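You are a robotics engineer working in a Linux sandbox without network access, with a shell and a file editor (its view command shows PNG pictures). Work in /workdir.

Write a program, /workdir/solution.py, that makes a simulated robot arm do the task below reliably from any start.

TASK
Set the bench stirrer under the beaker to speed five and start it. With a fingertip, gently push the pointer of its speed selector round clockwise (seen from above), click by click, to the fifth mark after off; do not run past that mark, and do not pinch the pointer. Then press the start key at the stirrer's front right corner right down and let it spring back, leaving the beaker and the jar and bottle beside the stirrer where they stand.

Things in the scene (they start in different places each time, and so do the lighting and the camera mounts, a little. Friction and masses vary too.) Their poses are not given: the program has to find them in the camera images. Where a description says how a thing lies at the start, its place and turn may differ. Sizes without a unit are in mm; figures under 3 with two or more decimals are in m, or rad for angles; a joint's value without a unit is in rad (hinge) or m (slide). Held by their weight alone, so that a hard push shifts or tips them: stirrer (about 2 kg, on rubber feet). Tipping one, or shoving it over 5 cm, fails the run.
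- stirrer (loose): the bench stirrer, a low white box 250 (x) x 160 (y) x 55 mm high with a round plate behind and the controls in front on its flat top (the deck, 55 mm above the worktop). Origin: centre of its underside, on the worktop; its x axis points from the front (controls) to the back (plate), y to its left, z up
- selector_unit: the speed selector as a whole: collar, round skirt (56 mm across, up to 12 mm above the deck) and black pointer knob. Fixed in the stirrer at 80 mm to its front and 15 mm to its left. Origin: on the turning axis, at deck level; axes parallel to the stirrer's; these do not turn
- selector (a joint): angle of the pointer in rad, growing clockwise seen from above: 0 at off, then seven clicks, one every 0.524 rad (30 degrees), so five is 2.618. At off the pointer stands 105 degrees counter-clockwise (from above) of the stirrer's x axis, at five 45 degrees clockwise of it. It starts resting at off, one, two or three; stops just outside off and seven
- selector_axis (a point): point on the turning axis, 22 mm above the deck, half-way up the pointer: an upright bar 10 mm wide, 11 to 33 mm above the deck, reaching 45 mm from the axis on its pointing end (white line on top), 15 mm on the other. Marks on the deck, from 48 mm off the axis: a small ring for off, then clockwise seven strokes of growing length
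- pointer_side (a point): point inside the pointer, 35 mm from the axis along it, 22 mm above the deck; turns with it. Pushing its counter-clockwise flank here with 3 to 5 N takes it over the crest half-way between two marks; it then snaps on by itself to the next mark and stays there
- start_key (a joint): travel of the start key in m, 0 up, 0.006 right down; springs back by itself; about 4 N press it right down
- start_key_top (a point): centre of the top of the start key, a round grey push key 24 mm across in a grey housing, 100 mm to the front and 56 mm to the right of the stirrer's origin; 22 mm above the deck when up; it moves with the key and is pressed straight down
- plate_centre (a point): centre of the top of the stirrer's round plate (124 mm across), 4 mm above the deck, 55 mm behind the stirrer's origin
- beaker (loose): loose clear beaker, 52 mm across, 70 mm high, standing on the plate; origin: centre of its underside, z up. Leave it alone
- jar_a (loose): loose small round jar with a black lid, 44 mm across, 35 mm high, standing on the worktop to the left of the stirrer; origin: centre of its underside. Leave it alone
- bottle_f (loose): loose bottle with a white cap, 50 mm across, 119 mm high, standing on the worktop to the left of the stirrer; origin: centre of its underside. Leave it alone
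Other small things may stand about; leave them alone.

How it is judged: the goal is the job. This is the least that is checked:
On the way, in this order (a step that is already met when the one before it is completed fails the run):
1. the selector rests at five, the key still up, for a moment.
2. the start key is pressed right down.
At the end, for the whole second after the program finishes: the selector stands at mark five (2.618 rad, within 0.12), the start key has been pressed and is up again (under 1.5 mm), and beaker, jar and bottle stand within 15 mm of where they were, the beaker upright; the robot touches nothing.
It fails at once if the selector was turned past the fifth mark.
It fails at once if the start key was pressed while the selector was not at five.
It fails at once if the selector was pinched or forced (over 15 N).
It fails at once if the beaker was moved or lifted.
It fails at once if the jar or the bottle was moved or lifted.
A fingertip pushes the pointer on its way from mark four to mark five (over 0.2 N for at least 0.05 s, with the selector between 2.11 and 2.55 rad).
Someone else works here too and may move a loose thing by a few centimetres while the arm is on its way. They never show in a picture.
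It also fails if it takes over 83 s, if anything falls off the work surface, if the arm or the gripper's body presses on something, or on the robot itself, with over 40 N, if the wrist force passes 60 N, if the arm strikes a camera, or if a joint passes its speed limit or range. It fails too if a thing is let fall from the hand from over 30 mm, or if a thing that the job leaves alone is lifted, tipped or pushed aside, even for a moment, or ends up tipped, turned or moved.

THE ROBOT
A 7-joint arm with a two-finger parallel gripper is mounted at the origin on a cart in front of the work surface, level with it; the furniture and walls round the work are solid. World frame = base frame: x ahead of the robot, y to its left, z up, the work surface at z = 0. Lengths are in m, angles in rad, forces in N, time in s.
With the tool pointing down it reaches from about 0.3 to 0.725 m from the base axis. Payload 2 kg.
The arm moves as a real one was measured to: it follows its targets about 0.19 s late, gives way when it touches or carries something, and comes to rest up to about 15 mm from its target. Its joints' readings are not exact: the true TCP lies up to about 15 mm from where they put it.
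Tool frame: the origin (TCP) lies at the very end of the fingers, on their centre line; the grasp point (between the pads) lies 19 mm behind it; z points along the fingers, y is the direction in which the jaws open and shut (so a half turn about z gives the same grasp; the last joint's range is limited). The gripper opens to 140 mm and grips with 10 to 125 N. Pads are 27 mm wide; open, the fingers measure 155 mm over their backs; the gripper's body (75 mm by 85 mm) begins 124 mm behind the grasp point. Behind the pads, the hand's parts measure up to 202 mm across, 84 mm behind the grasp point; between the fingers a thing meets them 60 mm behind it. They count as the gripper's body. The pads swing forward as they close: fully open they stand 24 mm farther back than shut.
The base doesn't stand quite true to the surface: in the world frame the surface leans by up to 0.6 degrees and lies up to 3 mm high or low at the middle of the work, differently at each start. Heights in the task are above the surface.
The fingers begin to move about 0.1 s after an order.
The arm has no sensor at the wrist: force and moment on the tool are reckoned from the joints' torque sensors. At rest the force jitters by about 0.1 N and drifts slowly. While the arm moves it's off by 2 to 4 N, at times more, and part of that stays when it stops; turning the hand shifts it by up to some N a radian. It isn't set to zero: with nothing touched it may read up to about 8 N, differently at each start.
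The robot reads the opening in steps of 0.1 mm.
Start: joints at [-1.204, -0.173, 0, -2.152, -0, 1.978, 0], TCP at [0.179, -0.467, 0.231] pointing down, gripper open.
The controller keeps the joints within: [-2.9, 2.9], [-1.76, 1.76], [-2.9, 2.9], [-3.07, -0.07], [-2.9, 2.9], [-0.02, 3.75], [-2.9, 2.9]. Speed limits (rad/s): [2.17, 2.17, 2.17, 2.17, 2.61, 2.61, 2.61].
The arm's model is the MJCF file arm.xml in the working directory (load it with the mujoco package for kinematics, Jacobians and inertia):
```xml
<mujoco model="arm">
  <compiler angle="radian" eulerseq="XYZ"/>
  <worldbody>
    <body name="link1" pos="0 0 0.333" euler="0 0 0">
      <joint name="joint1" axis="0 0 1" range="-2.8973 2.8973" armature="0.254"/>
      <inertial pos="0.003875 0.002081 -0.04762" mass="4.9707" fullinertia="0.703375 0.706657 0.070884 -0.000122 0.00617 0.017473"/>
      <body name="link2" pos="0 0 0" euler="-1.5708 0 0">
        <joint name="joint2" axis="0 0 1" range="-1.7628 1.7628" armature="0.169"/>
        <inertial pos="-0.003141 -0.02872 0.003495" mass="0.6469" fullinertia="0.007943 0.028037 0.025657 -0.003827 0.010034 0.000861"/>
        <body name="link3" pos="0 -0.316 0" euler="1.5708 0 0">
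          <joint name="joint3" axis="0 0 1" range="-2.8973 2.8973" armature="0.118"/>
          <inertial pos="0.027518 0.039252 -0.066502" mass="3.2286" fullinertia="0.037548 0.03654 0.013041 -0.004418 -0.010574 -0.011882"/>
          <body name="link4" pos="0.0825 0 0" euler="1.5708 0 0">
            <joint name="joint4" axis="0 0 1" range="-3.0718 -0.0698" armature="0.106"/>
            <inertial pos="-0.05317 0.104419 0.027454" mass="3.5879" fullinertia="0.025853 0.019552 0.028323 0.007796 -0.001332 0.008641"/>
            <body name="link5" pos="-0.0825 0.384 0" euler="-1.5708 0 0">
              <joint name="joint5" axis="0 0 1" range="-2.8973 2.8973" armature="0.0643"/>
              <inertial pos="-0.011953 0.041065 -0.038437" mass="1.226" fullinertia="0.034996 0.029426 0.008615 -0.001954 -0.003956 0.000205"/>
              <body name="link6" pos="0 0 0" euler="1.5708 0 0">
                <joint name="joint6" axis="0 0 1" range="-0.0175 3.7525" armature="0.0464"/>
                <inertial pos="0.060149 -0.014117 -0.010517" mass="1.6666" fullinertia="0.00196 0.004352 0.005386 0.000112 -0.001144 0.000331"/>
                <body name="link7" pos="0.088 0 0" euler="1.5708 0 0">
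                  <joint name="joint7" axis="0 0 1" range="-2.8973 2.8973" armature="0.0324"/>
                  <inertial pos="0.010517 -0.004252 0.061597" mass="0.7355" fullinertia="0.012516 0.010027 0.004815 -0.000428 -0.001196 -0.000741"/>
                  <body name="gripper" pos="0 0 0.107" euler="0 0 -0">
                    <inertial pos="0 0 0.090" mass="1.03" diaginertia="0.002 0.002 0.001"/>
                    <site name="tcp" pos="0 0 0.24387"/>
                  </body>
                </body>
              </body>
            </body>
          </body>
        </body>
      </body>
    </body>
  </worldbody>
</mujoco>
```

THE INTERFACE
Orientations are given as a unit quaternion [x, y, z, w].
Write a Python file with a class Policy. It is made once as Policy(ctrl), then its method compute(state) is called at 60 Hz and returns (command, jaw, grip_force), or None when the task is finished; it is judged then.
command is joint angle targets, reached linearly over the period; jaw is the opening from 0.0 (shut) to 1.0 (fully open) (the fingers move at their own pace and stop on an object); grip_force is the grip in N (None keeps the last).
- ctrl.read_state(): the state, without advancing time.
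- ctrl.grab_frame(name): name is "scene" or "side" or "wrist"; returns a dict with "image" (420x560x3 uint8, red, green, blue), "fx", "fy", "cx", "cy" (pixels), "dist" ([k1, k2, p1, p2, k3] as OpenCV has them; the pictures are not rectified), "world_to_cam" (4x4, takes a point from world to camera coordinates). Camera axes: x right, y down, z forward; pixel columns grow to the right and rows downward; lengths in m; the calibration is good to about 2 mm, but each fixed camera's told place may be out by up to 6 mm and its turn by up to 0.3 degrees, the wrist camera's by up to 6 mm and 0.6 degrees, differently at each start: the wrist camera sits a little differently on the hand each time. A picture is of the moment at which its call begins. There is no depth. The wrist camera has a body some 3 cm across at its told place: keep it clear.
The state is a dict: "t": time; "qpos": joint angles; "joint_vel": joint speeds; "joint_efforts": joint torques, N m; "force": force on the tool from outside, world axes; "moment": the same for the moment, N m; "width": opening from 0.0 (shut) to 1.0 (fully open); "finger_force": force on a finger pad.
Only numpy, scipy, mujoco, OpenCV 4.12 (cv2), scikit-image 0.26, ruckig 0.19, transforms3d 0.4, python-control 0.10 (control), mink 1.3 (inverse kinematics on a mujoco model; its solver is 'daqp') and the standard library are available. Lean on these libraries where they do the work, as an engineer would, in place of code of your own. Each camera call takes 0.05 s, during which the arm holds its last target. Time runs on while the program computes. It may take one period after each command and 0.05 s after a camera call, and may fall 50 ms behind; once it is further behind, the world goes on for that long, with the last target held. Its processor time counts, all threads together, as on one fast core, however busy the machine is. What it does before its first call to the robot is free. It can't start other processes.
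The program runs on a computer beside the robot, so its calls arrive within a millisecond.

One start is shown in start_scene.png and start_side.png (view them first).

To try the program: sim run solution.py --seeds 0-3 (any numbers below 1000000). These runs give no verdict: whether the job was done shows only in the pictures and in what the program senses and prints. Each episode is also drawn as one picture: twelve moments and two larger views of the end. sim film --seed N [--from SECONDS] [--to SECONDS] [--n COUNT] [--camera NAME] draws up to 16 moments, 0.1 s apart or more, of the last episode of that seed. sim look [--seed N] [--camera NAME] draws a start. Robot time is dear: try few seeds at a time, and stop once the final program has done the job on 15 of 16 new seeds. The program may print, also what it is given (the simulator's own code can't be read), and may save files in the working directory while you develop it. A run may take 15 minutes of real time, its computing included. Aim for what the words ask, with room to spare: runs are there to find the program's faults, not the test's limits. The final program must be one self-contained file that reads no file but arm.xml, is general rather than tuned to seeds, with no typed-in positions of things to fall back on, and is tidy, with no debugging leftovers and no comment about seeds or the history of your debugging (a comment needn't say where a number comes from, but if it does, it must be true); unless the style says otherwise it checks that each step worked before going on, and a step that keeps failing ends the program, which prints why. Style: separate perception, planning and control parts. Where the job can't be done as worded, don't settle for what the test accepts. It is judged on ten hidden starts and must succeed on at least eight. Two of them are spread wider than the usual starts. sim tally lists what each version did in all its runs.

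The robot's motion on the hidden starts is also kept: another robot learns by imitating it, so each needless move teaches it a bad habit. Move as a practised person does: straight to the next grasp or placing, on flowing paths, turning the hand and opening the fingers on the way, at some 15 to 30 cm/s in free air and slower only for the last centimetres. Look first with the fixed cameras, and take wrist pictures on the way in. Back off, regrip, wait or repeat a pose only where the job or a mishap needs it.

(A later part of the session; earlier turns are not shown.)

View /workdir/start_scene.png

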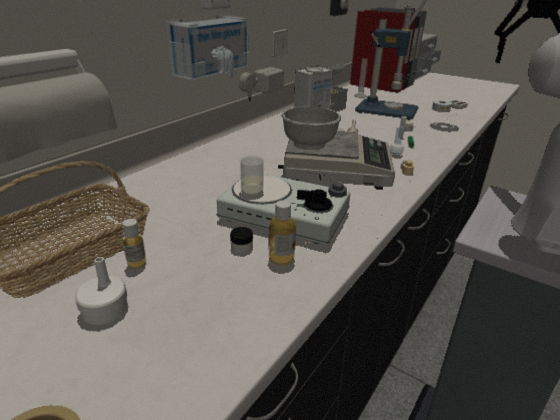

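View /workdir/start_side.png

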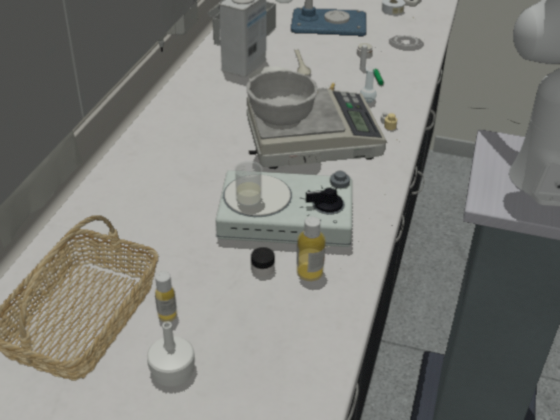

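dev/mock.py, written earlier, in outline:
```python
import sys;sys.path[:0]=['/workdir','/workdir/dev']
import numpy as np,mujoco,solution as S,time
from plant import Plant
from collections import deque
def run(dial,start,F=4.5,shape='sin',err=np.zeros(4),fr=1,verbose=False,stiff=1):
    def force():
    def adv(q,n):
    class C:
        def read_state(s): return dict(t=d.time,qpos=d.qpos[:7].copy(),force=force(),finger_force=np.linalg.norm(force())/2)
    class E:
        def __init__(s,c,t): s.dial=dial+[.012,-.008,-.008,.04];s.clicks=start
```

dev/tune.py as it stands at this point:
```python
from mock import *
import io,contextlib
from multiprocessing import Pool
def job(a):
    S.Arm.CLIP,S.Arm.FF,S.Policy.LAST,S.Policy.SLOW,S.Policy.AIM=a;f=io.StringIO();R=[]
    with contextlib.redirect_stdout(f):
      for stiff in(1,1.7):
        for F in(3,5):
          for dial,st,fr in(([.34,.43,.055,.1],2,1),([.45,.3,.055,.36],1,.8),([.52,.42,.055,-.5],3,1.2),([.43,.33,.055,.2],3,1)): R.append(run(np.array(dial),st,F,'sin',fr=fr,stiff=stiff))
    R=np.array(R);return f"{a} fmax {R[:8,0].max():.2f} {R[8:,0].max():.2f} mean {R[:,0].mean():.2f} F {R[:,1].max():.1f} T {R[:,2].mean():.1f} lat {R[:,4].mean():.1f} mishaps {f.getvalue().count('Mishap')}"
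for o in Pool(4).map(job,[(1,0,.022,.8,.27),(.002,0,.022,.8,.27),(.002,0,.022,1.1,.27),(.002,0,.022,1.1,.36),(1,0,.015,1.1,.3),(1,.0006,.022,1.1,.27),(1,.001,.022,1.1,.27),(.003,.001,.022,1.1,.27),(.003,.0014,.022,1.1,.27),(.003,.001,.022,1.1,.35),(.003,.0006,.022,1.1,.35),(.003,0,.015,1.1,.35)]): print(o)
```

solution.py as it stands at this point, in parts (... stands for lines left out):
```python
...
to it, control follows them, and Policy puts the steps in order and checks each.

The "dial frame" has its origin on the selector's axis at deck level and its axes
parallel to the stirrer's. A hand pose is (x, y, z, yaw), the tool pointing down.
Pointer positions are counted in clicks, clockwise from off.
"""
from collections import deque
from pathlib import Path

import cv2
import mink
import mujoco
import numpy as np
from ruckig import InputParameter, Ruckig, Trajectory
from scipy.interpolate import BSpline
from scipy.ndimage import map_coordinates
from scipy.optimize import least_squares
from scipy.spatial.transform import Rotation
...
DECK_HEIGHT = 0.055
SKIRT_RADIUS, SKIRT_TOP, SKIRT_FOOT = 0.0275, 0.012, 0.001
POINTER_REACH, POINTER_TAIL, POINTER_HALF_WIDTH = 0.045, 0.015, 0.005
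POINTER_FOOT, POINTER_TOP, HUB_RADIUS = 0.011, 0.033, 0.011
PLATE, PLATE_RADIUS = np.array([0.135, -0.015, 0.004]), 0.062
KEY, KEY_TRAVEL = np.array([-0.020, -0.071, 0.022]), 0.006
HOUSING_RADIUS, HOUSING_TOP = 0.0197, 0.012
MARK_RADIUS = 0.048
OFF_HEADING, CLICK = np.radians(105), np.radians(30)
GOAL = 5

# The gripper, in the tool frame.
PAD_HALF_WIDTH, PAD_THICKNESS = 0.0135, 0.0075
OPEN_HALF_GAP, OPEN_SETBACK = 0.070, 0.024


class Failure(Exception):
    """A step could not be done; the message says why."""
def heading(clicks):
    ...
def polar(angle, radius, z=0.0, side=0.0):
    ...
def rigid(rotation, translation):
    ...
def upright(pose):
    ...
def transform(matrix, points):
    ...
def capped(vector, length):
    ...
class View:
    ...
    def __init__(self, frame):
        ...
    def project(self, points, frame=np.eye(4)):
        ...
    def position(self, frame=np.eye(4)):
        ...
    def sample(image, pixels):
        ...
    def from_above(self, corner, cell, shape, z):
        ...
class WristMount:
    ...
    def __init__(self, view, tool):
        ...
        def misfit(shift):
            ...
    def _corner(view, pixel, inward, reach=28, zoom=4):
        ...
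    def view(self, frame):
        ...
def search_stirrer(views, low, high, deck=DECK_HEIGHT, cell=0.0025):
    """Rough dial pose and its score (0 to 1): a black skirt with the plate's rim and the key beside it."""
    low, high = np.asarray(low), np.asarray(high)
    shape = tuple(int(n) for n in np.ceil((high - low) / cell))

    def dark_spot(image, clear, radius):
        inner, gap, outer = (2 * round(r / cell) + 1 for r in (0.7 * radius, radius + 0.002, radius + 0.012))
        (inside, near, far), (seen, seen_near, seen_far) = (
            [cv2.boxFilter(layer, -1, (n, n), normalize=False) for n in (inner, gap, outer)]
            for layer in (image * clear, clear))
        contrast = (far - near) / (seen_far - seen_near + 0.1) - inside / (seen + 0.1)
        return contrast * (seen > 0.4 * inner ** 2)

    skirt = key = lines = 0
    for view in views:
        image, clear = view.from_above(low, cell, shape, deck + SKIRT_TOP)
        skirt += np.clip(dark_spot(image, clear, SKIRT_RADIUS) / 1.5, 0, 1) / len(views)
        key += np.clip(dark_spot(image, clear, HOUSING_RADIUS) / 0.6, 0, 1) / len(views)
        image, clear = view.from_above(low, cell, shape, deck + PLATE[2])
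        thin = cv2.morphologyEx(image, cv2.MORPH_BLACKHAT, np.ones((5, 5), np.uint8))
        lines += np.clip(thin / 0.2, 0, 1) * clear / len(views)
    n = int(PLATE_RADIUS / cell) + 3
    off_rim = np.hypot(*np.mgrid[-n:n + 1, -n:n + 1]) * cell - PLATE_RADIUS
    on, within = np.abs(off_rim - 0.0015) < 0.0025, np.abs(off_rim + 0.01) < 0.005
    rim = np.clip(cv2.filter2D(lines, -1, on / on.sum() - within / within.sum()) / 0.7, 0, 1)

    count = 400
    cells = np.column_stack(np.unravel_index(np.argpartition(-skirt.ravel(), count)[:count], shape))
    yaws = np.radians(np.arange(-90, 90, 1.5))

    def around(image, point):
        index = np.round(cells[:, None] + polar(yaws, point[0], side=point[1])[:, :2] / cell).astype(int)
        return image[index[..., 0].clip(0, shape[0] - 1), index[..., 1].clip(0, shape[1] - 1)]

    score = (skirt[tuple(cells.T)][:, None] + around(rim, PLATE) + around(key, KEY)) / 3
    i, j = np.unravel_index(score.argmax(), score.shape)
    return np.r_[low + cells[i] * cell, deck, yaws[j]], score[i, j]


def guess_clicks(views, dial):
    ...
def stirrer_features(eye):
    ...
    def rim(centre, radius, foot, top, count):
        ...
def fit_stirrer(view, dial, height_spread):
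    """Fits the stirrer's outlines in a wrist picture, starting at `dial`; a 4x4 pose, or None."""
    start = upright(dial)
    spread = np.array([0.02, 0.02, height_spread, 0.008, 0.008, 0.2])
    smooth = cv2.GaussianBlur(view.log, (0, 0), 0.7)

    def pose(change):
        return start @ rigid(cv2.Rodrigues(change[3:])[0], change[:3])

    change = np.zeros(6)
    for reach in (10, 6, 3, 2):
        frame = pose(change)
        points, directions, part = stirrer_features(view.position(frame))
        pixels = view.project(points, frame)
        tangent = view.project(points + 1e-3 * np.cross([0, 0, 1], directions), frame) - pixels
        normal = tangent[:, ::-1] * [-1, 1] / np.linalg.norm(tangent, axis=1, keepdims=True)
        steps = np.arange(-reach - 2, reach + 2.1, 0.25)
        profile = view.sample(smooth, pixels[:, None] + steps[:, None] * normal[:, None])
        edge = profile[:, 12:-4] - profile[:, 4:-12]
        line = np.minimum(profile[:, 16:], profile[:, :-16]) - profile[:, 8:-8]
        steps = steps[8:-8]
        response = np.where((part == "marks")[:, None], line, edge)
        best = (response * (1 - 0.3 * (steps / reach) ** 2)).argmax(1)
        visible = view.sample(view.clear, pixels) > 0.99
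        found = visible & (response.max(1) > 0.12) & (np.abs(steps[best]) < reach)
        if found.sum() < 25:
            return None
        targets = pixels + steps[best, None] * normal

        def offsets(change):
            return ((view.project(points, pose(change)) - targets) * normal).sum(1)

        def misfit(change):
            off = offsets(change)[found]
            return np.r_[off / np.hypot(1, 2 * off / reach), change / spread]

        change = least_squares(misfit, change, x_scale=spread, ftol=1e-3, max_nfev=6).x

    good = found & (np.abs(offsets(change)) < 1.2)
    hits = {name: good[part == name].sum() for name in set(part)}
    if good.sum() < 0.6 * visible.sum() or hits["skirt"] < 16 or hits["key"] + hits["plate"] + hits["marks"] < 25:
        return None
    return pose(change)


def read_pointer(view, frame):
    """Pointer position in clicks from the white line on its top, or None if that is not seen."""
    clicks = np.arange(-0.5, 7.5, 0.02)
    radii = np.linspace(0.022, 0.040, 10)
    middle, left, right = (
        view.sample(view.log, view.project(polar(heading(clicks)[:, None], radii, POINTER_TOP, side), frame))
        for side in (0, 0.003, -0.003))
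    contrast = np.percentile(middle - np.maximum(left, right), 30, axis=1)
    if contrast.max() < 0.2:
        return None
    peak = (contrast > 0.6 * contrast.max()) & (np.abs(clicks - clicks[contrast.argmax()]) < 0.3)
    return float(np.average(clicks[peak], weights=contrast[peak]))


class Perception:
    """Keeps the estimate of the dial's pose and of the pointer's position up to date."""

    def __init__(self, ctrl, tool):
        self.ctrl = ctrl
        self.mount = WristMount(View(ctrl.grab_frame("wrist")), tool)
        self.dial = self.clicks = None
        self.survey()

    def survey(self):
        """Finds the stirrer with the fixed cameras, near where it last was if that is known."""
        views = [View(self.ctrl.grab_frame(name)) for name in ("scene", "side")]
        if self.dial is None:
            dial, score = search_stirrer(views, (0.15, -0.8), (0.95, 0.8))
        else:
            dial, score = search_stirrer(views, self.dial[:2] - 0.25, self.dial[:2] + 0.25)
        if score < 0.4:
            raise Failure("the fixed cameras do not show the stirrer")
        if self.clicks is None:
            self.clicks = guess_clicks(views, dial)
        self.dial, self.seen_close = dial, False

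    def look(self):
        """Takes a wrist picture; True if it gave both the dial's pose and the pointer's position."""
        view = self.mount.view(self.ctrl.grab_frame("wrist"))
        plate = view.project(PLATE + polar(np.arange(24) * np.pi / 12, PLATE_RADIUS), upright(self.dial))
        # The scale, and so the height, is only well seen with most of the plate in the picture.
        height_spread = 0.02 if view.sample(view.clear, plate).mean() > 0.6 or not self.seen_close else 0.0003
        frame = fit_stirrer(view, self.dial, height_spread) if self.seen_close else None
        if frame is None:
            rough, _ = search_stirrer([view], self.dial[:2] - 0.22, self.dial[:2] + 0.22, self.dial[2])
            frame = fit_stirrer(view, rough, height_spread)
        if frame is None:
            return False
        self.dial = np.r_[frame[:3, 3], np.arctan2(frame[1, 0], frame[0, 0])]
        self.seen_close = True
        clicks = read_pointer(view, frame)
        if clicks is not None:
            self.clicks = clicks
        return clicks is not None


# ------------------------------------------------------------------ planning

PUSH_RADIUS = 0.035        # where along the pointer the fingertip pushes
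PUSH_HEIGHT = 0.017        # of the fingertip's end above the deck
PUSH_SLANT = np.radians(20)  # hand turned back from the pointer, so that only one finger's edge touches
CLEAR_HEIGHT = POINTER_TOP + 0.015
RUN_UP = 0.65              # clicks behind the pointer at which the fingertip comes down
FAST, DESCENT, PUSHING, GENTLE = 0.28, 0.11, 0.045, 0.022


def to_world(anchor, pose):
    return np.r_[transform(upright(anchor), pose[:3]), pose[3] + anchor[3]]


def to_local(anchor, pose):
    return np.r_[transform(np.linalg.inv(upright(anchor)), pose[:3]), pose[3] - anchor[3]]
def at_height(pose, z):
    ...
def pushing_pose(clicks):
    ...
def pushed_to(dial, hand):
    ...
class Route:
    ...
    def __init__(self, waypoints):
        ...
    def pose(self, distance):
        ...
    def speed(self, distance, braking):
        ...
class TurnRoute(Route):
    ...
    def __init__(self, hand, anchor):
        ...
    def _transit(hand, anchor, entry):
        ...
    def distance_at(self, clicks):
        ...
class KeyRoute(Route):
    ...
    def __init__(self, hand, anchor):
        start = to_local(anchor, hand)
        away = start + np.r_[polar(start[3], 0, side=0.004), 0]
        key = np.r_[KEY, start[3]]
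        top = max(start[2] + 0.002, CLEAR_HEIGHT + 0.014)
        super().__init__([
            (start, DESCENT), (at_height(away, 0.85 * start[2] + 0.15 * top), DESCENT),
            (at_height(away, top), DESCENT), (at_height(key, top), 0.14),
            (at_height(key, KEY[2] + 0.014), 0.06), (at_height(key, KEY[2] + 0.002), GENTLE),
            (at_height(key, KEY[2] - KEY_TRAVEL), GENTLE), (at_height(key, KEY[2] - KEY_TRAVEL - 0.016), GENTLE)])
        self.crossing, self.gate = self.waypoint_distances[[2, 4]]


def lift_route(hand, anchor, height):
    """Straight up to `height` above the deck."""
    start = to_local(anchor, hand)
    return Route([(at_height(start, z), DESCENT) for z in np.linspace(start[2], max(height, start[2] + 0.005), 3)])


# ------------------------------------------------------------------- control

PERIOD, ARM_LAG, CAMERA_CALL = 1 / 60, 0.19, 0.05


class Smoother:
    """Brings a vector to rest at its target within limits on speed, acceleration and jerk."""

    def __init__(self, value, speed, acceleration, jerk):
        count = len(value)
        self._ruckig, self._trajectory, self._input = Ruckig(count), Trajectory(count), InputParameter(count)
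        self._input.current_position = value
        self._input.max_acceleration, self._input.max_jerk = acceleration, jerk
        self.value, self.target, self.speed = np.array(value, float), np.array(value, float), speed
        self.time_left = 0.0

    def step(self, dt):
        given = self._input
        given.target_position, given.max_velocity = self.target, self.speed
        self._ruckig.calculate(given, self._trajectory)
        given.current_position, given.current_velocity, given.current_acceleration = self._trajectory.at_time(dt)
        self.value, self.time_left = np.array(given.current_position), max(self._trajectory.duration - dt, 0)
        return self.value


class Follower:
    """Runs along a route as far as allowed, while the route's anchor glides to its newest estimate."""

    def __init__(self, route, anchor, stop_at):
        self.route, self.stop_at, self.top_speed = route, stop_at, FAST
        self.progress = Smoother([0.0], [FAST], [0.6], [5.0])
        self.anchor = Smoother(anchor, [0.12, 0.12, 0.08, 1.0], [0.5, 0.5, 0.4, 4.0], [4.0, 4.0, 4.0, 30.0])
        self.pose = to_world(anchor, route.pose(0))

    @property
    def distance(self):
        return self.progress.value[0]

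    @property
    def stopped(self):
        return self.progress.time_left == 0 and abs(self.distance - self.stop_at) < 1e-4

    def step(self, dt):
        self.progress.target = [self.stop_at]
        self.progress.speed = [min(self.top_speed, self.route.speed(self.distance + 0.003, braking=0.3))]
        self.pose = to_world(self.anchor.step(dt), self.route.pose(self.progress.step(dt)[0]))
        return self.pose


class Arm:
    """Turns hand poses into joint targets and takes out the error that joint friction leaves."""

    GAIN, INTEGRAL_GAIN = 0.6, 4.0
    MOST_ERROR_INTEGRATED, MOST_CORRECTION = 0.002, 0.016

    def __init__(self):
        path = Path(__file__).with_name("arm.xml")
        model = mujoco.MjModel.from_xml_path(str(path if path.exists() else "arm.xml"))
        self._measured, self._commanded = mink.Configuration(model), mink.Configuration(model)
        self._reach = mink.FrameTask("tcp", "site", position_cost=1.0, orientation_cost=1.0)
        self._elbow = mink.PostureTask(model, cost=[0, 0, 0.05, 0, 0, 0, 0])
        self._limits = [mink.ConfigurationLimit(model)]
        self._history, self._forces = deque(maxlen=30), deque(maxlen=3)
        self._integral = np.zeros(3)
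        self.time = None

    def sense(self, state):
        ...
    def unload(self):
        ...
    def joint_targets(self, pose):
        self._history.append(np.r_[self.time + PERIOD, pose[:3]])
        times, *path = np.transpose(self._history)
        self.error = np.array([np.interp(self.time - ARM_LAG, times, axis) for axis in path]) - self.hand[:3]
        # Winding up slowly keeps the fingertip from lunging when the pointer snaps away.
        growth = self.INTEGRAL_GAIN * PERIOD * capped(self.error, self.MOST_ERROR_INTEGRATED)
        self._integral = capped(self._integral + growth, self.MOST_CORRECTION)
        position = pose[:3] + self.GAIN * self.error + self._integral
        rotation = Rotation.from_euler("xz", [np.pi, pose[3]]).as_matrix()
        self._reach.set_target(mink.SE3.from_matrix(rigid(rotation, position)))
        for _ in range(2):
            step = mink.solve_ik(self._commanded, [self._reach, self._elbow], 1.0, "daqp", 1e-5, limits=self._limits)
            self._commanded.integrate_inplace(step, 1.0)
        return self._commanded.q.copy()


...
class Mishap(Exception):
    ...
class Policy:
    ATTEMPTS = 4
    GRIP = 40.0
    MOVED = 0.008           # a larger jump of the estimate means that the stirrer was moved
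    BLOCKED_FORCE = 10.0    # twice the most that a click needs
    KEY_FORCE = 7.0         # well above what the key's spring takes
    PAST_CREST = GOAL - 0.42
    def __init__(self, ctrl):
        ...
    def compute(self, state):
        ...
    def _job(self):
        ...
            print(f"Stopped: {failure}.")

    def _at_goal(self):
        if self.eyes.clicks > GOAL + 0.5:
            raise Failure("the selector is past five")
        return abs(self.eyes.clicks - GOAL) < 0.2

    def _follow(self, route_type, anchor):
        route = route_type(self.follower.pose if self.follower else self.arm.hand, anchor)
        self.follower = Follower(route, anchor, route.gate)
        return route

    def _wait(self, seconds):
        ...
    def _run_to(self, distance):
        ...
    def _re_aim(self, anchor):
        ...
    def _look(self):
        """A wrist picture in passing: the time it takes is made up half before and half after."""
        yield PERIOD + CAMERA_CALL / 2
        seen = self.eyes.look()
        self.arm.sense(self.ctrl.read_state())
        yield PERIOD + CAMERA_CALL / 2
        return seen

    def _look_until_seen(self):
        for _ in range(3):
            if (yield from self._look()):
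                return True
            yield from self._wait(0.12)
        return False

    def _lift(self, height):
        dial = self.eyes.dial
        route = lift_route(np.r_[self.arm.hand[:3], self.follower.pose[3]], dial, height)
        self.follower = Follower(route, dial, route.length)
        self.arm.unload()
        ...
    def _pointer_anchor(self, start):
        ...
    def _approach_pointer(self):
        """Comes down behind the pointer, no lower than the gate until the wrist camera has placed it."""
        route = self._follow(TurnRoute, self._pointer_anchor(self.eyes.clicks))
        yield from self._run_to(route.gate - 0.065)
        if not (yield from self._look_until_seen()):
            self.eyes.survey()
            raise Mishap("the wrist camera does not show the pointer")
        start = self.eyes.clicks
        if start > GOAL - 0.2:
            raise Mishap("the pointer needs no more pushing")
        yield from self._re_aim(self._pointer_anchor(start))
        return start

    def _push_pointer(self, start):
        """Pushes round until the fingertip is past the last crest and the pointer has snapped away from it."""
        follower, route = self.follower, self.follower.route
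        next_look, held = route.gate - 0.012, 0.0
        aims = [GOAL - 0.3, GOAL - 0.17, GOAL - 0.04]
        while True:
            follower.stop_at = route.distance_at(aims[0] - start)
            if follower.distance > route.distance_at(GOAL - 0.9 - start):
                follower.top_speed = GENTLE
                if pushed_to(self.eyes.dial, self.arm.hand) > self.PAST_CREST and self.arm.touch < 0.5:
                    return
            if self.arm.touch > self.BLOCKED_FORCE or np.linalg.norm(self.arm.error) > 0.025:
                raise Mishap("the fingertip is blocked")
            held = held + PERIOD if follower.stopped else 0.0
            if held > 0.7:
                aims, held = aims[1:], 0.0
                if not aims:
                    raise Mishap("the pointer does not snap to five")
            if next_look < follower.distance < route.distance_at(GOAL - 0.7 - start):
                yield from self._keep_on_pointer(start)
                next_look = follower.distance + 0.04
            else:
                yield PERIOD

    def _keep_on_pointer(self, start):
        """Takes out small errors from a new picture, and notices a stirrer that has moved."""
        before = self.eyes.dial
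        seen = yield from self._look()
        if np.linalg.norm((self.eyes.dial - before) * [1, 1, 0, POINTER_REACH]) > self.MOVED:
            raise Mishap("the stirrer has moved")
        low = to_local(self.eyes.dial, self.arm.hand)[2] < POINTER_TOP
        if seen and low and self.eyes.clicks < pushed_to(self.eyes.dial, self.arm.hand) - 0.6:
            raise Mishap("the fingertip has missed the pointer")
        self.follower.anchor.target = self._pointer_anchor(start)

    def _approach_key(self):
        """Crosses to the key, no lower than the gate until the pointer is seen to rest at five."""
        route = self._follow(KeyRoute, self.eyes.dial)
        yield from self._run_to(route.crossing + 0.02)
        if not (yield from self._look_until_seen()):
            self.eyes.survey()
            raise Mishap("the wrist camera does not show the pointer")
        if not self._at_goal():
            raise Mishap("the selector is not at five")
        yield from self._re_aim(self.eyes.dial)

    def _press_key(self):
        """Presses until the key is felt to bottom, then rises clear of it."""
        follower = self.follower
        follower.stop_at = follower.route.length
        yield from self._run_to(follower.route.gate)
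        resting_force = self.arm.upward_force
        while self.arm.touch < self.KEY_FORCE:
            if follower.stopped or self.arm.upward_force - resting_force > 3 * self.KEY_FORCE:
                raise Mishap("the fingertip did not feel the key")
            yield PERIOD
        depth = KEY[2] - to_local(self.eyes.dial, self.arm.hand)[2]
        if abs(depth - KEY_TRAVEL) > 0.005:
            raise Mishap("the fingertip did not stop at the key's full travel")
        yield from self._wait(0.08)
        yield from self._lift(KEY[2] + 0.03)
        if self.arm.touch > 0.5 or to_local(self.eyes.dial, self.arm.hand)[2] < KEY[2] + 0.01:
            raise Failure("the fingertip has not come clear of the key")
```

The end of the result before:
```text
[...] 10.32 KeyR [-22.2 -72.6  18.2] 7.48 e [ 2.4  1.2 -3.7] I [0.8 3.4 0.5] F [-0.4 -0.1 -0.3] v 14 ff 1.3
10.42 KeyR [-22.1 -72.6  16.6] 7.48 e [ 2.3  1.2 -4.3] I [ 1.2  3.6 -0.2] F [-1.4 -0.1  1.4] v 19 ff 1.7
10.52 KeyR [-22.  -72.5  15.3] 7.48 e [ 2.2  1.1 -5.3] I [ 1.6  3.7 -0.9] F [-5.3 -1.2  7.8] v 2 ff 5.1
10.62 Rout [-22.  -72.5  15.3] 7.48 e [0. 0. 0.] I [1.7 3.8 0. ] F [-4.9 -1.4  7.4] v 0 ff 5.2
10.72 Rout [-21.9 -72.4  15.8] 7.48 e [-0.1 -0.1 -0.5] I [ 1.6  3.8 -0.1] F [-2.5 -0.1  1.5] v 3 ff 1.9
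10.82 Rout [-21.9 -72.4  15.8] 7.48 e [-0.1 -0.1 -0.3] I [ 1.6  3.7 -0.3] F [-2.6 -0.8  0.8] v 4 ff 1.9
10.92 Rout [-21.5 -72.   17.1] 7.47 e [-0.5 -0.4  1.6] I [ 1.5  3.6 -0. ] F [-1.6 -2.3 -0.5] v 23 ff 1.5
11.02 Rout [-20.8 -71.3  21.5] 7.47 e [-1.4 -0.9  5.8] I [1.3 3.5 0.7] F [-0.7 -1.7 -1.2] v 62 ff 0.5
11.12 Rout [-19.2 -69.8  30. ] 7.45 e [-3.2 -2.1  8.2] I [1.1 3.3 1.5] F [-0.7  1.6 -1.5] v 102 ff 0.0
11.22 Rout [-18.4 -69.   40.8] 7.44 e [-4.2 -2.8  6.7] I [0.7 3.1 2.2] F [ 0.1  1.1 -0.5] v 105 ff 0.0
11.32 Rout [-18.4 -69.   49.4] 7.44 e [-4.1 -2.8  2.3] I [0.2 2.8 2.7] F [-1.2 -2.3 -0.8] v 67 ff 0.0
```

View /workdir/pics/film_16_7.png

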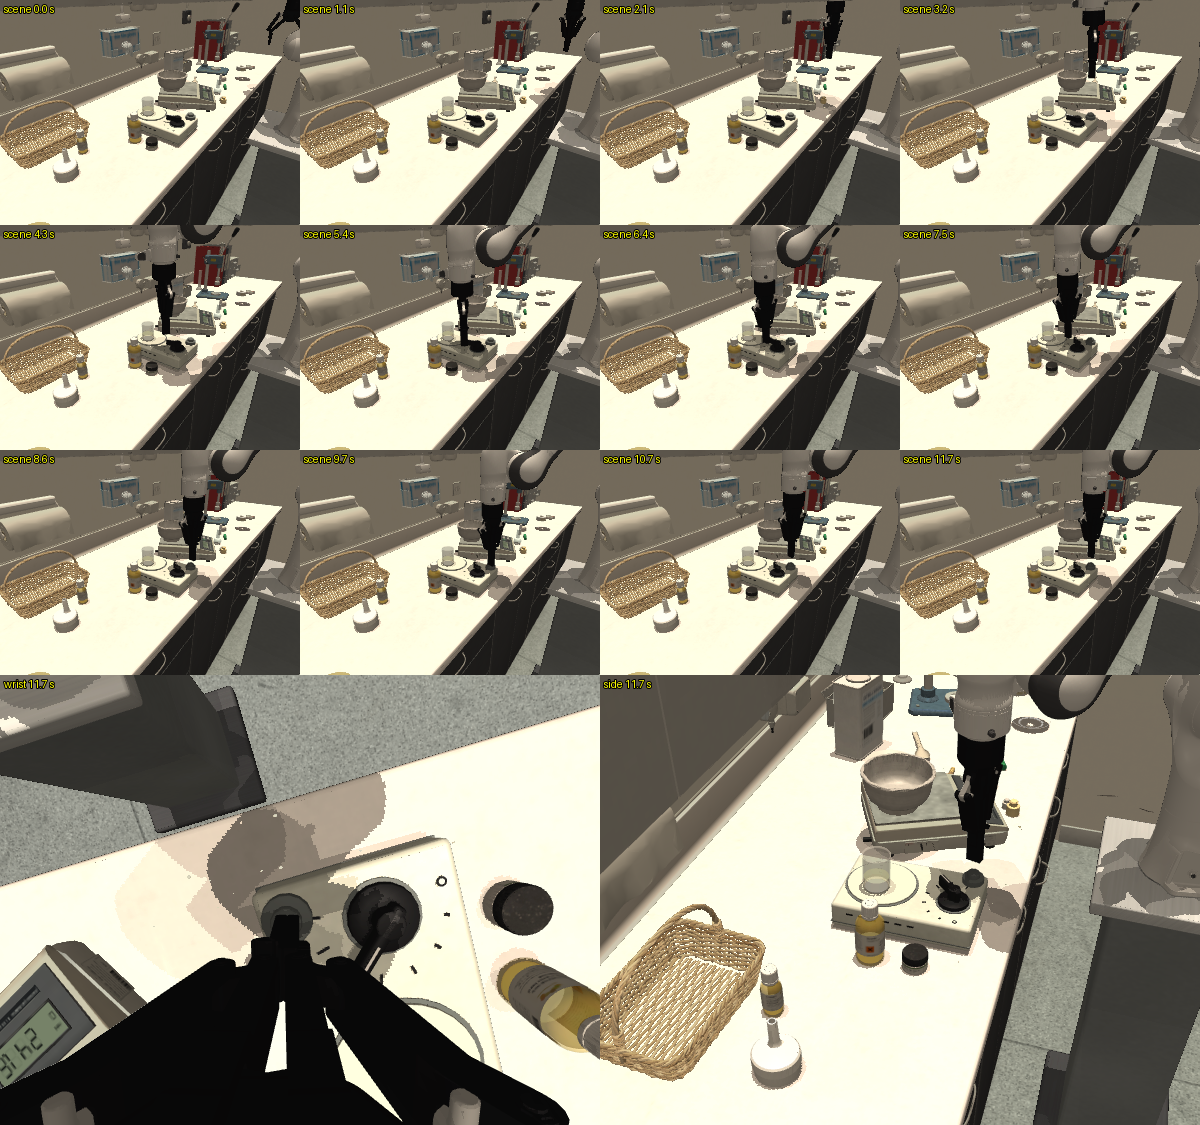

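```bash
cd /workdir; python - <<'E'
s=open('solution.py').read()
def rep(a,b):
    global s
    assert a in s,a
    s=s.replace(a,b)
rep('''        # Winding up slowly keeps the fingertip from lunging when the pointer snaps away.
        growth = self.INTEGRAL_GAIN * PERIOD * capped(self.error, self.MOST_ERROR_INTEGRATED)
        self._integral = capped(self._integral + growth, self.MOST_CORRECTION)
        position = pose[:3] + self.GAIN * self.error + self._integral
        rotation = Rotation.from_euler("xz", [np.pi, pose[3]]).as_matrix()
''','''        rotation = Rotation.from_euler("xz", [np.pi, pose[3]]).as_matrix()
        taken = rotation @ np.clip(rotation.T @ self.error, -self.MOST_INTEGRATED, self.MOST_INTEGRATED)
        self._integral = capped(self._integral + self.INTEGRAL_GAIN * PERIOD * taken, self.MOST_CORRECTION)
        position = pose[:3] + self.GAIN * self.error + self._integral
''')
rep('''    GAIN, INTEGRAL_GAIN = 0.6, 4.0
    MOST_ERROR_INTEGRATED, MOST_CORRECTION = 0.002, 0.016
''','''    GAIN, INTEGRAL_GAIN, MOST_CORRECTION = 0.6, 4.0, 0.016
    # Per tool axis; small along the push, lest the fingertip lunge when the pointer snaps away.
    MOST_INTEGRATED = np.array([0.005, 0.0015, 0.003])
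''')
rep('''        path = Path(__file__).with_name("arm.xml")
        model = mujoco.MjModel.from_xml_path(str(path if path.exists() else "arm.xml"))
''','''        model = mujoco.MjModel.from_xml_path("arm.xml")
''')
rep("from pathlib import Path\n","")
rep('''PUSH_RADIUS = 0.035        # where along the pointer the fingertip pushes
PUSH_HEIGHT = 0.017        # of the fingertip's end above the deck
PUSH_SLANT = np.radians(20)  # hand turned back from the pointer, so that only one finger's edge touches
CLEAR_HEIGHT = POINTER_TOP + 0.015
RUN_UP = 0.65              # clicks behind the pointer at which the fingertip comes down
''','''PUSH_RADIUS = 0.034          # where along the pointer the fingertip pushes
PUSH_HEIGHT = 0.019          # of the fingertip's end above the deck
PUSH_SLANT = np.radians(20)  # hand turned back from the pointer, so that only one finger's edge touches
RUN_UP = 0.7                 # clicks behind the pointer at which the fingertip comes down
CLEAR_HEIGHT = POINTER_TOP + 0.015
''')
rep("(at_height(key, KEY[2] + 0.014), 0.06), (at_height(key, KEY[2] + 0.002), GENTLE)","(at_height(key, KEY[2] + 0.014), 0.07), (at_height(key, KEY[2] + 0.002), 0.03)")
rep("        yield from self._wait(0.08)\n","")
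a=s.index('class Perception');b=s.index('# ------------------------------------------------------------------ planning')
s=s[:a]+'''class Perception:
    """Keeps the estimate of the dial's pose and of the pointer's position up to date."""

    def __init__(self, ctrl, tool):
        self.ctrl = ctrl
        self.mount = WristMount(View(ctrl.grab_frame("wrist")), tool)
        views = self._fixed_views()
        self.dial = self._search(views, *WORK_AREA)
        self.clicks = guess_clicks(views, self.dial)
        self.locked = False  # whether the dial's pose is from the latest wrist picture
        self._height_known = False

    def _fixed_views(self):
        return [View(self.ctrl.grab_frame(name)) for name in ("scene", "side")]

    @staticmethod
    def _search(views, low, high):
        dial, score = search_stirrer(views, low, high)
        if score < 0.4:
            raise Failure("the fixed cameras do not show the stirrer")
        return dial

    def survey(self):
        """Finds the stirrer again with the fixed cameras, near where it last was."""
        dial = self._search(self._fixed_views(), self.dial[:2] - 0.25, self.dial[:2] + 0.25)
        self.dial = np.r_[dial[:2], self.dial[2], dial[3]]

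    def look(self):
        """Takes a wrist picture; True if it gave both the dial's pose and the pointer's position."""
        view = self.mount.view(self.ctrl.grab_frame("wrist"))
        frame = self._fit(view, self.dial) if self.locked else None
        if frame is None:
            rough, _ = search_stirrer([view], self.dial[:2] - 0.22, self.dial[:2] + 0.22, self.dial[2])
            frame = self._fit(view, rough)
        self.locked = frame is not None
        if not self.locked:
            return False
        self.dial = np.r_[frame[:3, 3], np.arctan2(frame[1, 0], frame[0, 0])]
        self._height_known = True
        clicks = read_pointer(view, frame)
        if clicks is not None:
            self.clicks = clicks
        return clicks is not None

    def _fit(self, view, dial):
        # The scale, and so the height, is only well seen with most of the plate in the picture.
        rim = view.project(PLATE + polar(np.arange(24) * np.pi / 12, PLATE_RADIUS), upright(dial))
        keep_height = self._height_known and view.sample(view.clear, rim).mean() < 0.6
        return fit_stirrer(view, dial, height_spread=0.0003 if keep_height else 0.02)


'''+s[b:]
rep("# The gripper, in the tool frame.","WORK_AREA = (0.15, -0.8), (0.95, 0.8)  # corners of the region within the arm's reach that is searched\n\n# The gripper, in the tool frame.")
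rep("corners of the region within the arm's reach that is searched","corners of the region searched, all of the bench within reach")
rep('''    def _look_until_seen(self):
        for _ in range(3):
            if (yield from self._look()):
                return True
            yield from self._wait(0.12)
        return False
''','''    def _home_in(self, anchor):
        """Looks until the pointer is seen, moving to the best estimate `anchor()` for a better view."""
        for _ in range(4):
            if (yield from self._look()):
                return
            if not self.eyes.locked:
                self.eyes.survey()
            yield from self._re_aim(anchor())
            yield from self._wait(ARM_LAG)
        raise Mishap("the wrist camera does not show the pointer")
''')
rep('''        route = self._follow(TurnRoute, self._pointer_anchor(self.eyes.clicks))
        yield from self._run_to(route.gate - 0.065)
        if not (yield from self._look_until_seen()):
            self.eyes.survey()
            raise Mishap("the wrist camera does not show the pointer")
''','''        route = self._follow(TurnRoute, self._pointer_anchor(self.eyes.clicks))
        yield from self._run_to(route.gate - 0.065)
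        yield from self._home_in(lambda: self._pointer_anchor(self.eyes.clicks))
''')
rep('''        if not (yield from self._look_until_seen()):
            self.eyes.survey()
            raise Mishap("the wrist camera does not show the pointer")
''','''        yield from self._home_in(lambda: self.eyes.dial)
''')
rep('''            if self.arm.touch > self.BLOCKED_FORCE or np.linalg.norm(self.arm.error) > 0.025:
                raise Mishap("the fingertip is blocked")
''','''            coming_down = self._tip_height() > PUSH_HEIGHT + 0.008
            if self.arm.touch > (1.5 if coming_down else self.BLOCKED_FORCE) or np.linalg.norm(self.arm.error) > 0.025:
                raise Mishap("the fingertip is blocked")
''')
rep("        low = to_local(self.eyes.dial, self.arm.hand)[2] < POINTER_TOP\n","        low = self._tip_height() < POINTER_TOP\n")
rep("KEY[2] - to_local(self.eyes.dial, self.arm.hand)[2]","KEY[2] - self._tip_height()")
rep("to_local(self.eyes.dial, self.arm.hand)[2] < KEY[2]","self._tip_height() < KEY[2]")
rep("    def _follow(self, route_type","    def _tip_height(self):\n        return self.arm.hand[2] - self.eyes.dial[2]\n\n    def _follow(self, route_type")
open('solution.py','w').write(s)
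E
cat > dev/tune.py <<'E'
from mock import *
for stiff in(1,1.7):
  for F in(3,5):
    for dial,st,fr in(([.34,.43,.055,.7],0,1),([.3,.25,.055,-.7],1,.8),([.56,.42,.055,-.5],3,1.2)): run(np.array(dial),st,F,'sin',fr=fr,stiff=stiff)
E
python dev/tune.py | grep -v Done
cat > dev/margin.py <<'E'
import sys;sys.path.insert(0,'/workdir')
import pickle,glob,numpy as np,cv2
src=open('solution.py').read().replace("    if good.sum() < 0.6","    D['fit']=(good.sum()/visible.sum(),hits['skirt'],good.sum()-hits['skirt'])\n    if good.sum() < 0.6").replace("    if contrast.max() < 0.2","    D['ptr']=(contrast.max(),contrast[np.abs(clicks-clicks[contrast.argmax()])>.4].max())\n    if contrast.max() < 0.2").replace("    i, j = np.unravel_index(score","    k=score.max(1);far=np.abs(cells-cells[k.argmax()]).max(1)>12;D['second']=k[far].max() if far.any() else 0;D['best']=k.max()\n    i, j = np.unravel_index(score")
D={};exec(src);np.set_printoptions(precision=2,suppress=True,linewidth=200);rng=np.random.default_rng(0)
for gain,noise in eval(sys.argv[1]):
  print('gain',gain)
  for f in sorted(glob.glob('data/run*'))[int(sys.argv[2]):]:
    L=pickle.load(open(f,'rb'));fr=iter(L['fr'])
    class C:
        def grab_frame(s,n):
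            F=dict(next(x for x in fr if x['name']==n));F['image']=(F['image']*float(gain)+rng.normal(0,noise,F['image'].shape)).clip(0,255).astype('u1');return F
    a=Arm();a.sense(L['fr'][0]['st']);P=Perception(C(),a.tool);o='%.2f/%.2f guess %d/%.1f'%(D['best'],D['second'],P.clicks,L['looks'][0][3]);R=[]
    for t,r,d,c,_ in L['looks']:
        D.update(fit=(0,0,0),ptr=(0,0));ok=P.look();R.append(np.r_[ok,D['fit'],D['ptr'][0],-D['ptr'][1],-np.abs(P.dial-d)[:3].max()*1e3,-abs(P.clicks-c)])
    print(o,np.min(R,0))
E
python dev/margin.py "[(1,0),(.5,3),(1.3,2)]" 0
```

```text
lat 8.1 hoperr 6.7 T 11.9 finger max 4.95 sel max 5.04 end 5.00 key 6.7 Fsel 5.1 Fkey 7.8 err [7.2  6.55 3.79] tick 0.8ms
lat 5.1 hoperr 5.6 T 10.7 finger max 4.96 sel max 5.03 end 5.00 key 6.8 Fsel 5.5 Fkey 9.1 err [4.06 7.36 3.18] tick 0.8ms
lat 9.7 hoperr 8.3 T 10.3 finger max 5.02 sel max 5.03 end 5.00 key 6.7 Fsel 4.2 Fkey 8.0 err [4.75 5.84 5.04] tick 0.8ms
lat 8.5 hoperr 7.5 T 11.9 finger max 5.04 sel max 5.06 end 5.00 key 6.7 Fsel 7.0 Fkey 8.0 err [8.26 7.53 4.31] tick 0.8ms
lat 5.0 hoperr 5.2 T 10.7 finger max 5.02 sel max 5.06 end 5.00 key 6.8 Fsel 8.1 Fkey 8.9 err [5.23 8.36 3.16] tick 0.8ms
lat 10.0 hoperr 8.4 T 10.4 finger max 5.06 sel max 5.06 end 5.00 key 6.7 Fsel 6.1 Fkey 8.0 err [5.19 7.65 6.13] tick 0.8ms
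lat 3.5 hoperr 3.7 T 11.6 finger max 4.78 sel max 5.03 end 5.00 key 6.8 Fsel 4.8 Fkey 9.2 err [3.65 3.05 2.84] tick 0.8ms
lat 3.7 hoperr 4.1 T 10.5 finger max 4.80 sel max 5.03 end 5.00 key 6.9 Fsel 4.8 Fkey 10.5 err [2.47 4.85 2.78] tick 0.8ms
lat 4.6 hoperr 4.1 T 10.2 finger max 4.81 sel max 5.04 end 5.00 key 6.8 Fsel 4.9 Fkey 9.6 err [2.89 3.46 2.34] tick 0.8ms
lat 3.6 hoperr 3.5 T 11.6 finger max 4.86 sel max 5.07 end 5.00 key 6.8 Fsel 6.5 Fkey 9.2 err [4.92 3.42 2.63] tick 0.8ms
lat 3.7 hoperr 4.1 T 10.6 finger max 4.86 sel max 5.05 end 5.00 key 6.9 Fsel 7.1 Fkey 10.4 err [2.62 5.99 2.99] tick 0.8ms
lat 4.6 hoperr 4.1 T 10.2 finger max 4.90 sel max 5.04 end 5.00 key 6.8 Fsel 6.9 Fkey 9.5 err [3.6  4.6  2.34] tick 0.8ms
gain 1
0.67/0.28 guess 2/2.0 [ 1.    0.77 23.   46.    1.42 -0.01 -0.   -0.  ]
0.73/0.32 guess 1/1.0 [ 1.    0.85 30.   42.    1.03 -0.   -0.   -0.  ]
0.72/0.43 guess 3/3.0 [ 1.    0.82 26.   48.    1.2  -0.   -0.   -0.  ]
0.90/0.38 guess 2/2.0 [ 1.    0.74 25.   47.    1.31 -0.   -0.   -0.  ]
0.93/0.37 guess 2/2.0 [ 1.    0.73 23.   48.    1.67 -0.   -0.   -0.  ]
0.63/0.28 guess 2/2.0 [ 1.    0.71 22.   40.    1.47 -0.01 -0.   -0.  ]
0.61/0.42 guess 3/3.0 [ 1.    0.79 24.   47.    1.29 -0.   -0.   -0.  ]
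0.79/0.43 guess 1/1.0 [ 1.    0.77 22.   48.    1.6  -0.   -0.   -0.  ]
gain 0.5
0.58/0.18 guess 2/2.0 [ 1.    0.79 23.   47.    1.04 -0.01 -0.35 -0.01]
0.62/0.28 guess 1/1.0 [ 1.    0.8  32.   41.    0.79 -0.   -0.73 -0.02]
0.64/0.38 guess 3/3.0 [ 1.    0.82 27.   48.    0.95 -0.   -0.89 -0.  ]
0.79/0.32 guess 2/2.0 [ 1.    0.76 25.   47.    0.97 -0.01 -0.37 -0.01]
0.84/0.32 guess 2/2.0 [ 1.    0.74 23.   48.    1.3  -0.01 -0.08 -0.01]
0.53/0.23 guess 2/2.0 [ 1.    0.73 25.   40.    1.08 -0.   -0.2  -0.02]
0.53/0.37 guess 3/3.0 [ 1.    0.81 25.   47.    0.89 -0.01 -0.89 -0.02]
0.68/0.37 guess 1/1.0 [ 1.    0.77 24.   48.    1.26 -0.   -0.3  -0.01]
gain 1.3
0.69/0.28 guess 2/2.0 [ 1.    0.76 21.   46.    1.53 -0.01 -0.23 -0.01]
0.75/0.34 guess 1/1.0 [ 1.    0.79 24.   38.    1.07 -0.   -0.68 -0.02]
0.74/0.44 guess 3/3.0 [ 1.    0.81 25.   48.    1.27 -0.   -1.04 -0.01]
0.92/0.40 guess 2/2.0 [ 1.    0.74 21.   47.    1.4  -0.01 -0.16 -0.02]
0.95/0.39 guess 2/2.0 [ 1.    0.65 20.   47.    1.78 -0.   -0.64 -0.01]
0.66/0.30 guess 2/2.0 [ 1.    0.7  23.   40.    1.57 -0.   -0.38 -0.01]
0.62/0.43 guess 3/3.0 [ 1.    0.79 24.   47.    1.43 -0.01 -0.25 -0.01]
0.81/0.45 guess 1/1.0 [ 1.    0.72 22.   48.    1.69 -0.   -0.18 -0.01]
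```

```bash
cd /workdir; sed -i 's/np.abs(offsets(change)) < 1.2/np.abs(offsets(change)) < 1.5/; s/hits\["skirt"\] < 16/hits["skirt"] < 13/' solution.py; python dev/margin.py "[(1.3,2)]" 0
cat > dev/inject.py <<'E'

_init=Perception.__init__;_look2=Perception.look
def init(s,c,t):
    _init(s,c,t);s.n=0
    s.case=int(s.dial[0]*1e4+.5)
    a=s.dial[3]+heading(s.clicks)+.7
    s.mode={4325:'out',4550:'in',3375:'late'}.get(s.case,'side')
    off={'out':-polar(a,.045),'in':polar(a,.04),'side':polar(a,0,side=.04),'late':polar(a,0)}[s.mode]
    s.dial=s.dial+np.r_[off,0 if s.mode=='late' else .15];print('inject',s.mode)
def look2(s):
    r=_look2(s);s.n+=1
    if s.mode=='late' and s.n==1: s.dial=s.dial+[.02,-.02,0,0]
    return r
Perception.__init__=init;Perception.look=look2
E
cat solution.py dev/logtail.py dev/inject.py > injected.py; sim run injected.py --seeds 1-3
```

```text
gain 1.3
0.70/0.29 guess 2/2.0 [ 1.    0.83 30.   48.    1.54 -0.   -0.21 -0.01]
0.76/0.34 guess 1/1.0 [ 1.    0.84 29.   44.    1.09 -0.   -0.6  -0.02]
0.74/0.44 guess 3/3.0 [ 1.    0.85 31.   48.    1.26 -0.   -1.27 -0.01]
0.92/0.40 guess 2/2.0 [ 1.    0.78 23.   47.    1.42 -0.   -0.12 -0.02]
0.95/0.39 guess 2/2.0 [ 1.    0.69 26.   48.    1.79 -0.   -0.73 -0.01]
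0.66/0.29 guess 2/2.0 [ 1.    0.78 27.   41.    1.57 -0.01 -0.27 -0.01]
0.62/0.43 guess 3/3.0 [ 1.    0.82 27.   48.    1.45 -0.   -0.11 -0.01]
0.81/0.44 guess 1/1.0 [ 1.    0.82 25.   48.    1.7  -0.   -0.24 -0.01]
seed 1: stopped at 6.12 s: the program stopped with an error, or used up its computing time (6.12 s)
  peaks (forces smoothed over 0.04 s; joint_speed as a share of its limit): {'wrist_N': 3.63, 'joint_speed': 0.37}
  printed:
    Traceback (most recent call last):
      File "/workdir/injected.py", line 756, in compute
        o=super().compute(st)
      File "/workdir/injected.py", line 587, in compute
        return self.arm.joint_targets(self.follower.step(dt)), 0.0, self.GRIP
                                      ~~~~~~~~~~~~~~~~~~^^^^
      File "/workdir/injected.py", line 509, in step
        self.pose = to_world(self.anchor.step(dt), self.route.pose(self.progress.step(dt)[0]))
                             ~~~~~~~~~~~~~~~~^^^^
      File "/workdir/injected.py", line 483, in step
        self._ruckig.calculate(given, self._trajectory)
        ~~~~~~~~~~~~~~~~~~~~~~^^^^^^^^^^^^^^^^^^^^^^^^^
    ruckig.RuckigError: 
    [ruckig] error in step 2 in dof: 2 for t sync: 0.000000 input: 
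    inp.current_position = [0.4445308178257172, 0.2967831116286064, 0.06380880542334445, -0.1417755250507579]
    inp.current_velocity = [4.093313645389183e-19, -5.091212499465969e-20, 1.434733236792314e-14, 1.897353801849633e-19]
    inp.current_acceleration = [0, 0, -6.768774956703703e-13, 0]
    inp.target_position = [0.4445308178257172, 0.2967831116286064, 0.06380880542334433, -0.1417755250507579]
    inp.target_velocity = [0, 0, 0, 0]
    inp.target_acceleration = [0, 0, 0, 0]
    inp.max_velocity = [0.12, 0.12, 0.08, 1]
    inp.max_acceleration = [0.5, 0.5, 0.4, 4]
    inp.max_jerk = [4, 4, 4, 30]
    inp.max_position = [inf, inf, inf, inf]
    inp.min_position = [-inf, -inf, -inf, -inf]
    
    inject out
    survey [464.1 270.5  55.   28.1] 1 mount [-3.6  3.2 -0.2]
seed 2: ran (12.68 s, 0.07 s of it while the program computed)
  peaks (forces smoothed over 0.04 s; joint_speed as a share of its limit): {'wrist_N': 12.25, 'joint_speed': 0.38}
  printed:
    inject in
    survey [463.6 401.6  55.    1.1] 2 mount [2.  4.2 2.2]
    Done: the selector is at five and the start key was pressed and let go.
    /workdir/data/run_1799218649096054886.pkl
    finger max 4.85 touch 3.2 z 15.0..  key: z 14.5 touch 16.7 off 3.2
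    4.27 True [461.5 353.   62.4  -9.7] 2.00 cpu 0.058
    4.83 True [460.1 352.2  62.8  -9.6] 2.00 cpu 0.038
    5.82 True [460.6 352.7  62.8  -9.7] 2.01 cpu 0.036
    6.80 True [461.4 352.7  62.8  -9.7] 3.21 cpu 0.040
    8.85 True [462.9 351.9  62.7  -9.7] 5.05 cpu 0.035
seed 3: ran (13.98 s, 0.05 s of it while the program computed)
  peaks (forces smoothed over 0.04 s; joint_speed as a share of its limit): {'wrist_N': 12.67, 'joint_speed': 0.38}
  printed:
    inject late
    survey [337.5 435.   55.    7.5] 2 mount [ 0.5  0.9 -2.8]
    Mishap: the stirrer has moved.
    Done: the selector is at five and the start key was pressed and let go.
    /workdir/data/run_1799218649349099006.pkl
    finger max 4.82 touch 3.0 z 14.9..  key: z 14.4 touch 16.4 off 2.9
    4.28 True [348.4 433.3  62.1   9. ] 1.99 cpu 0.053
    4.73 True [346.9 433.8  60.7   8.9] 1.98 cpu 0.089
    5.52 True [346.9 434.1  60.7   8.9] 1.99 cpu 0.039
    6.03 True [347.1 433.8  61.3   8.9] 1.98 cpu 0.040
    6.80 True [345.1 433.9  60.3   8.9] 1.97 cpu 0.040
    7.78 True [345.5 434.3  60.3   8.7] 3.21 cpu 0.045
    10.10 True [347.4 433.4  60.2   8.8] 5.07 cpu 0.037
seed 1 drawn, picture: /workdir/pics/film_19_1.png
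seed 2 drawn, picture: /workdir/pics/film_19_2.png
seed 3 drawn, picture: /workdir/pics/film_19_3.png
3 run
```

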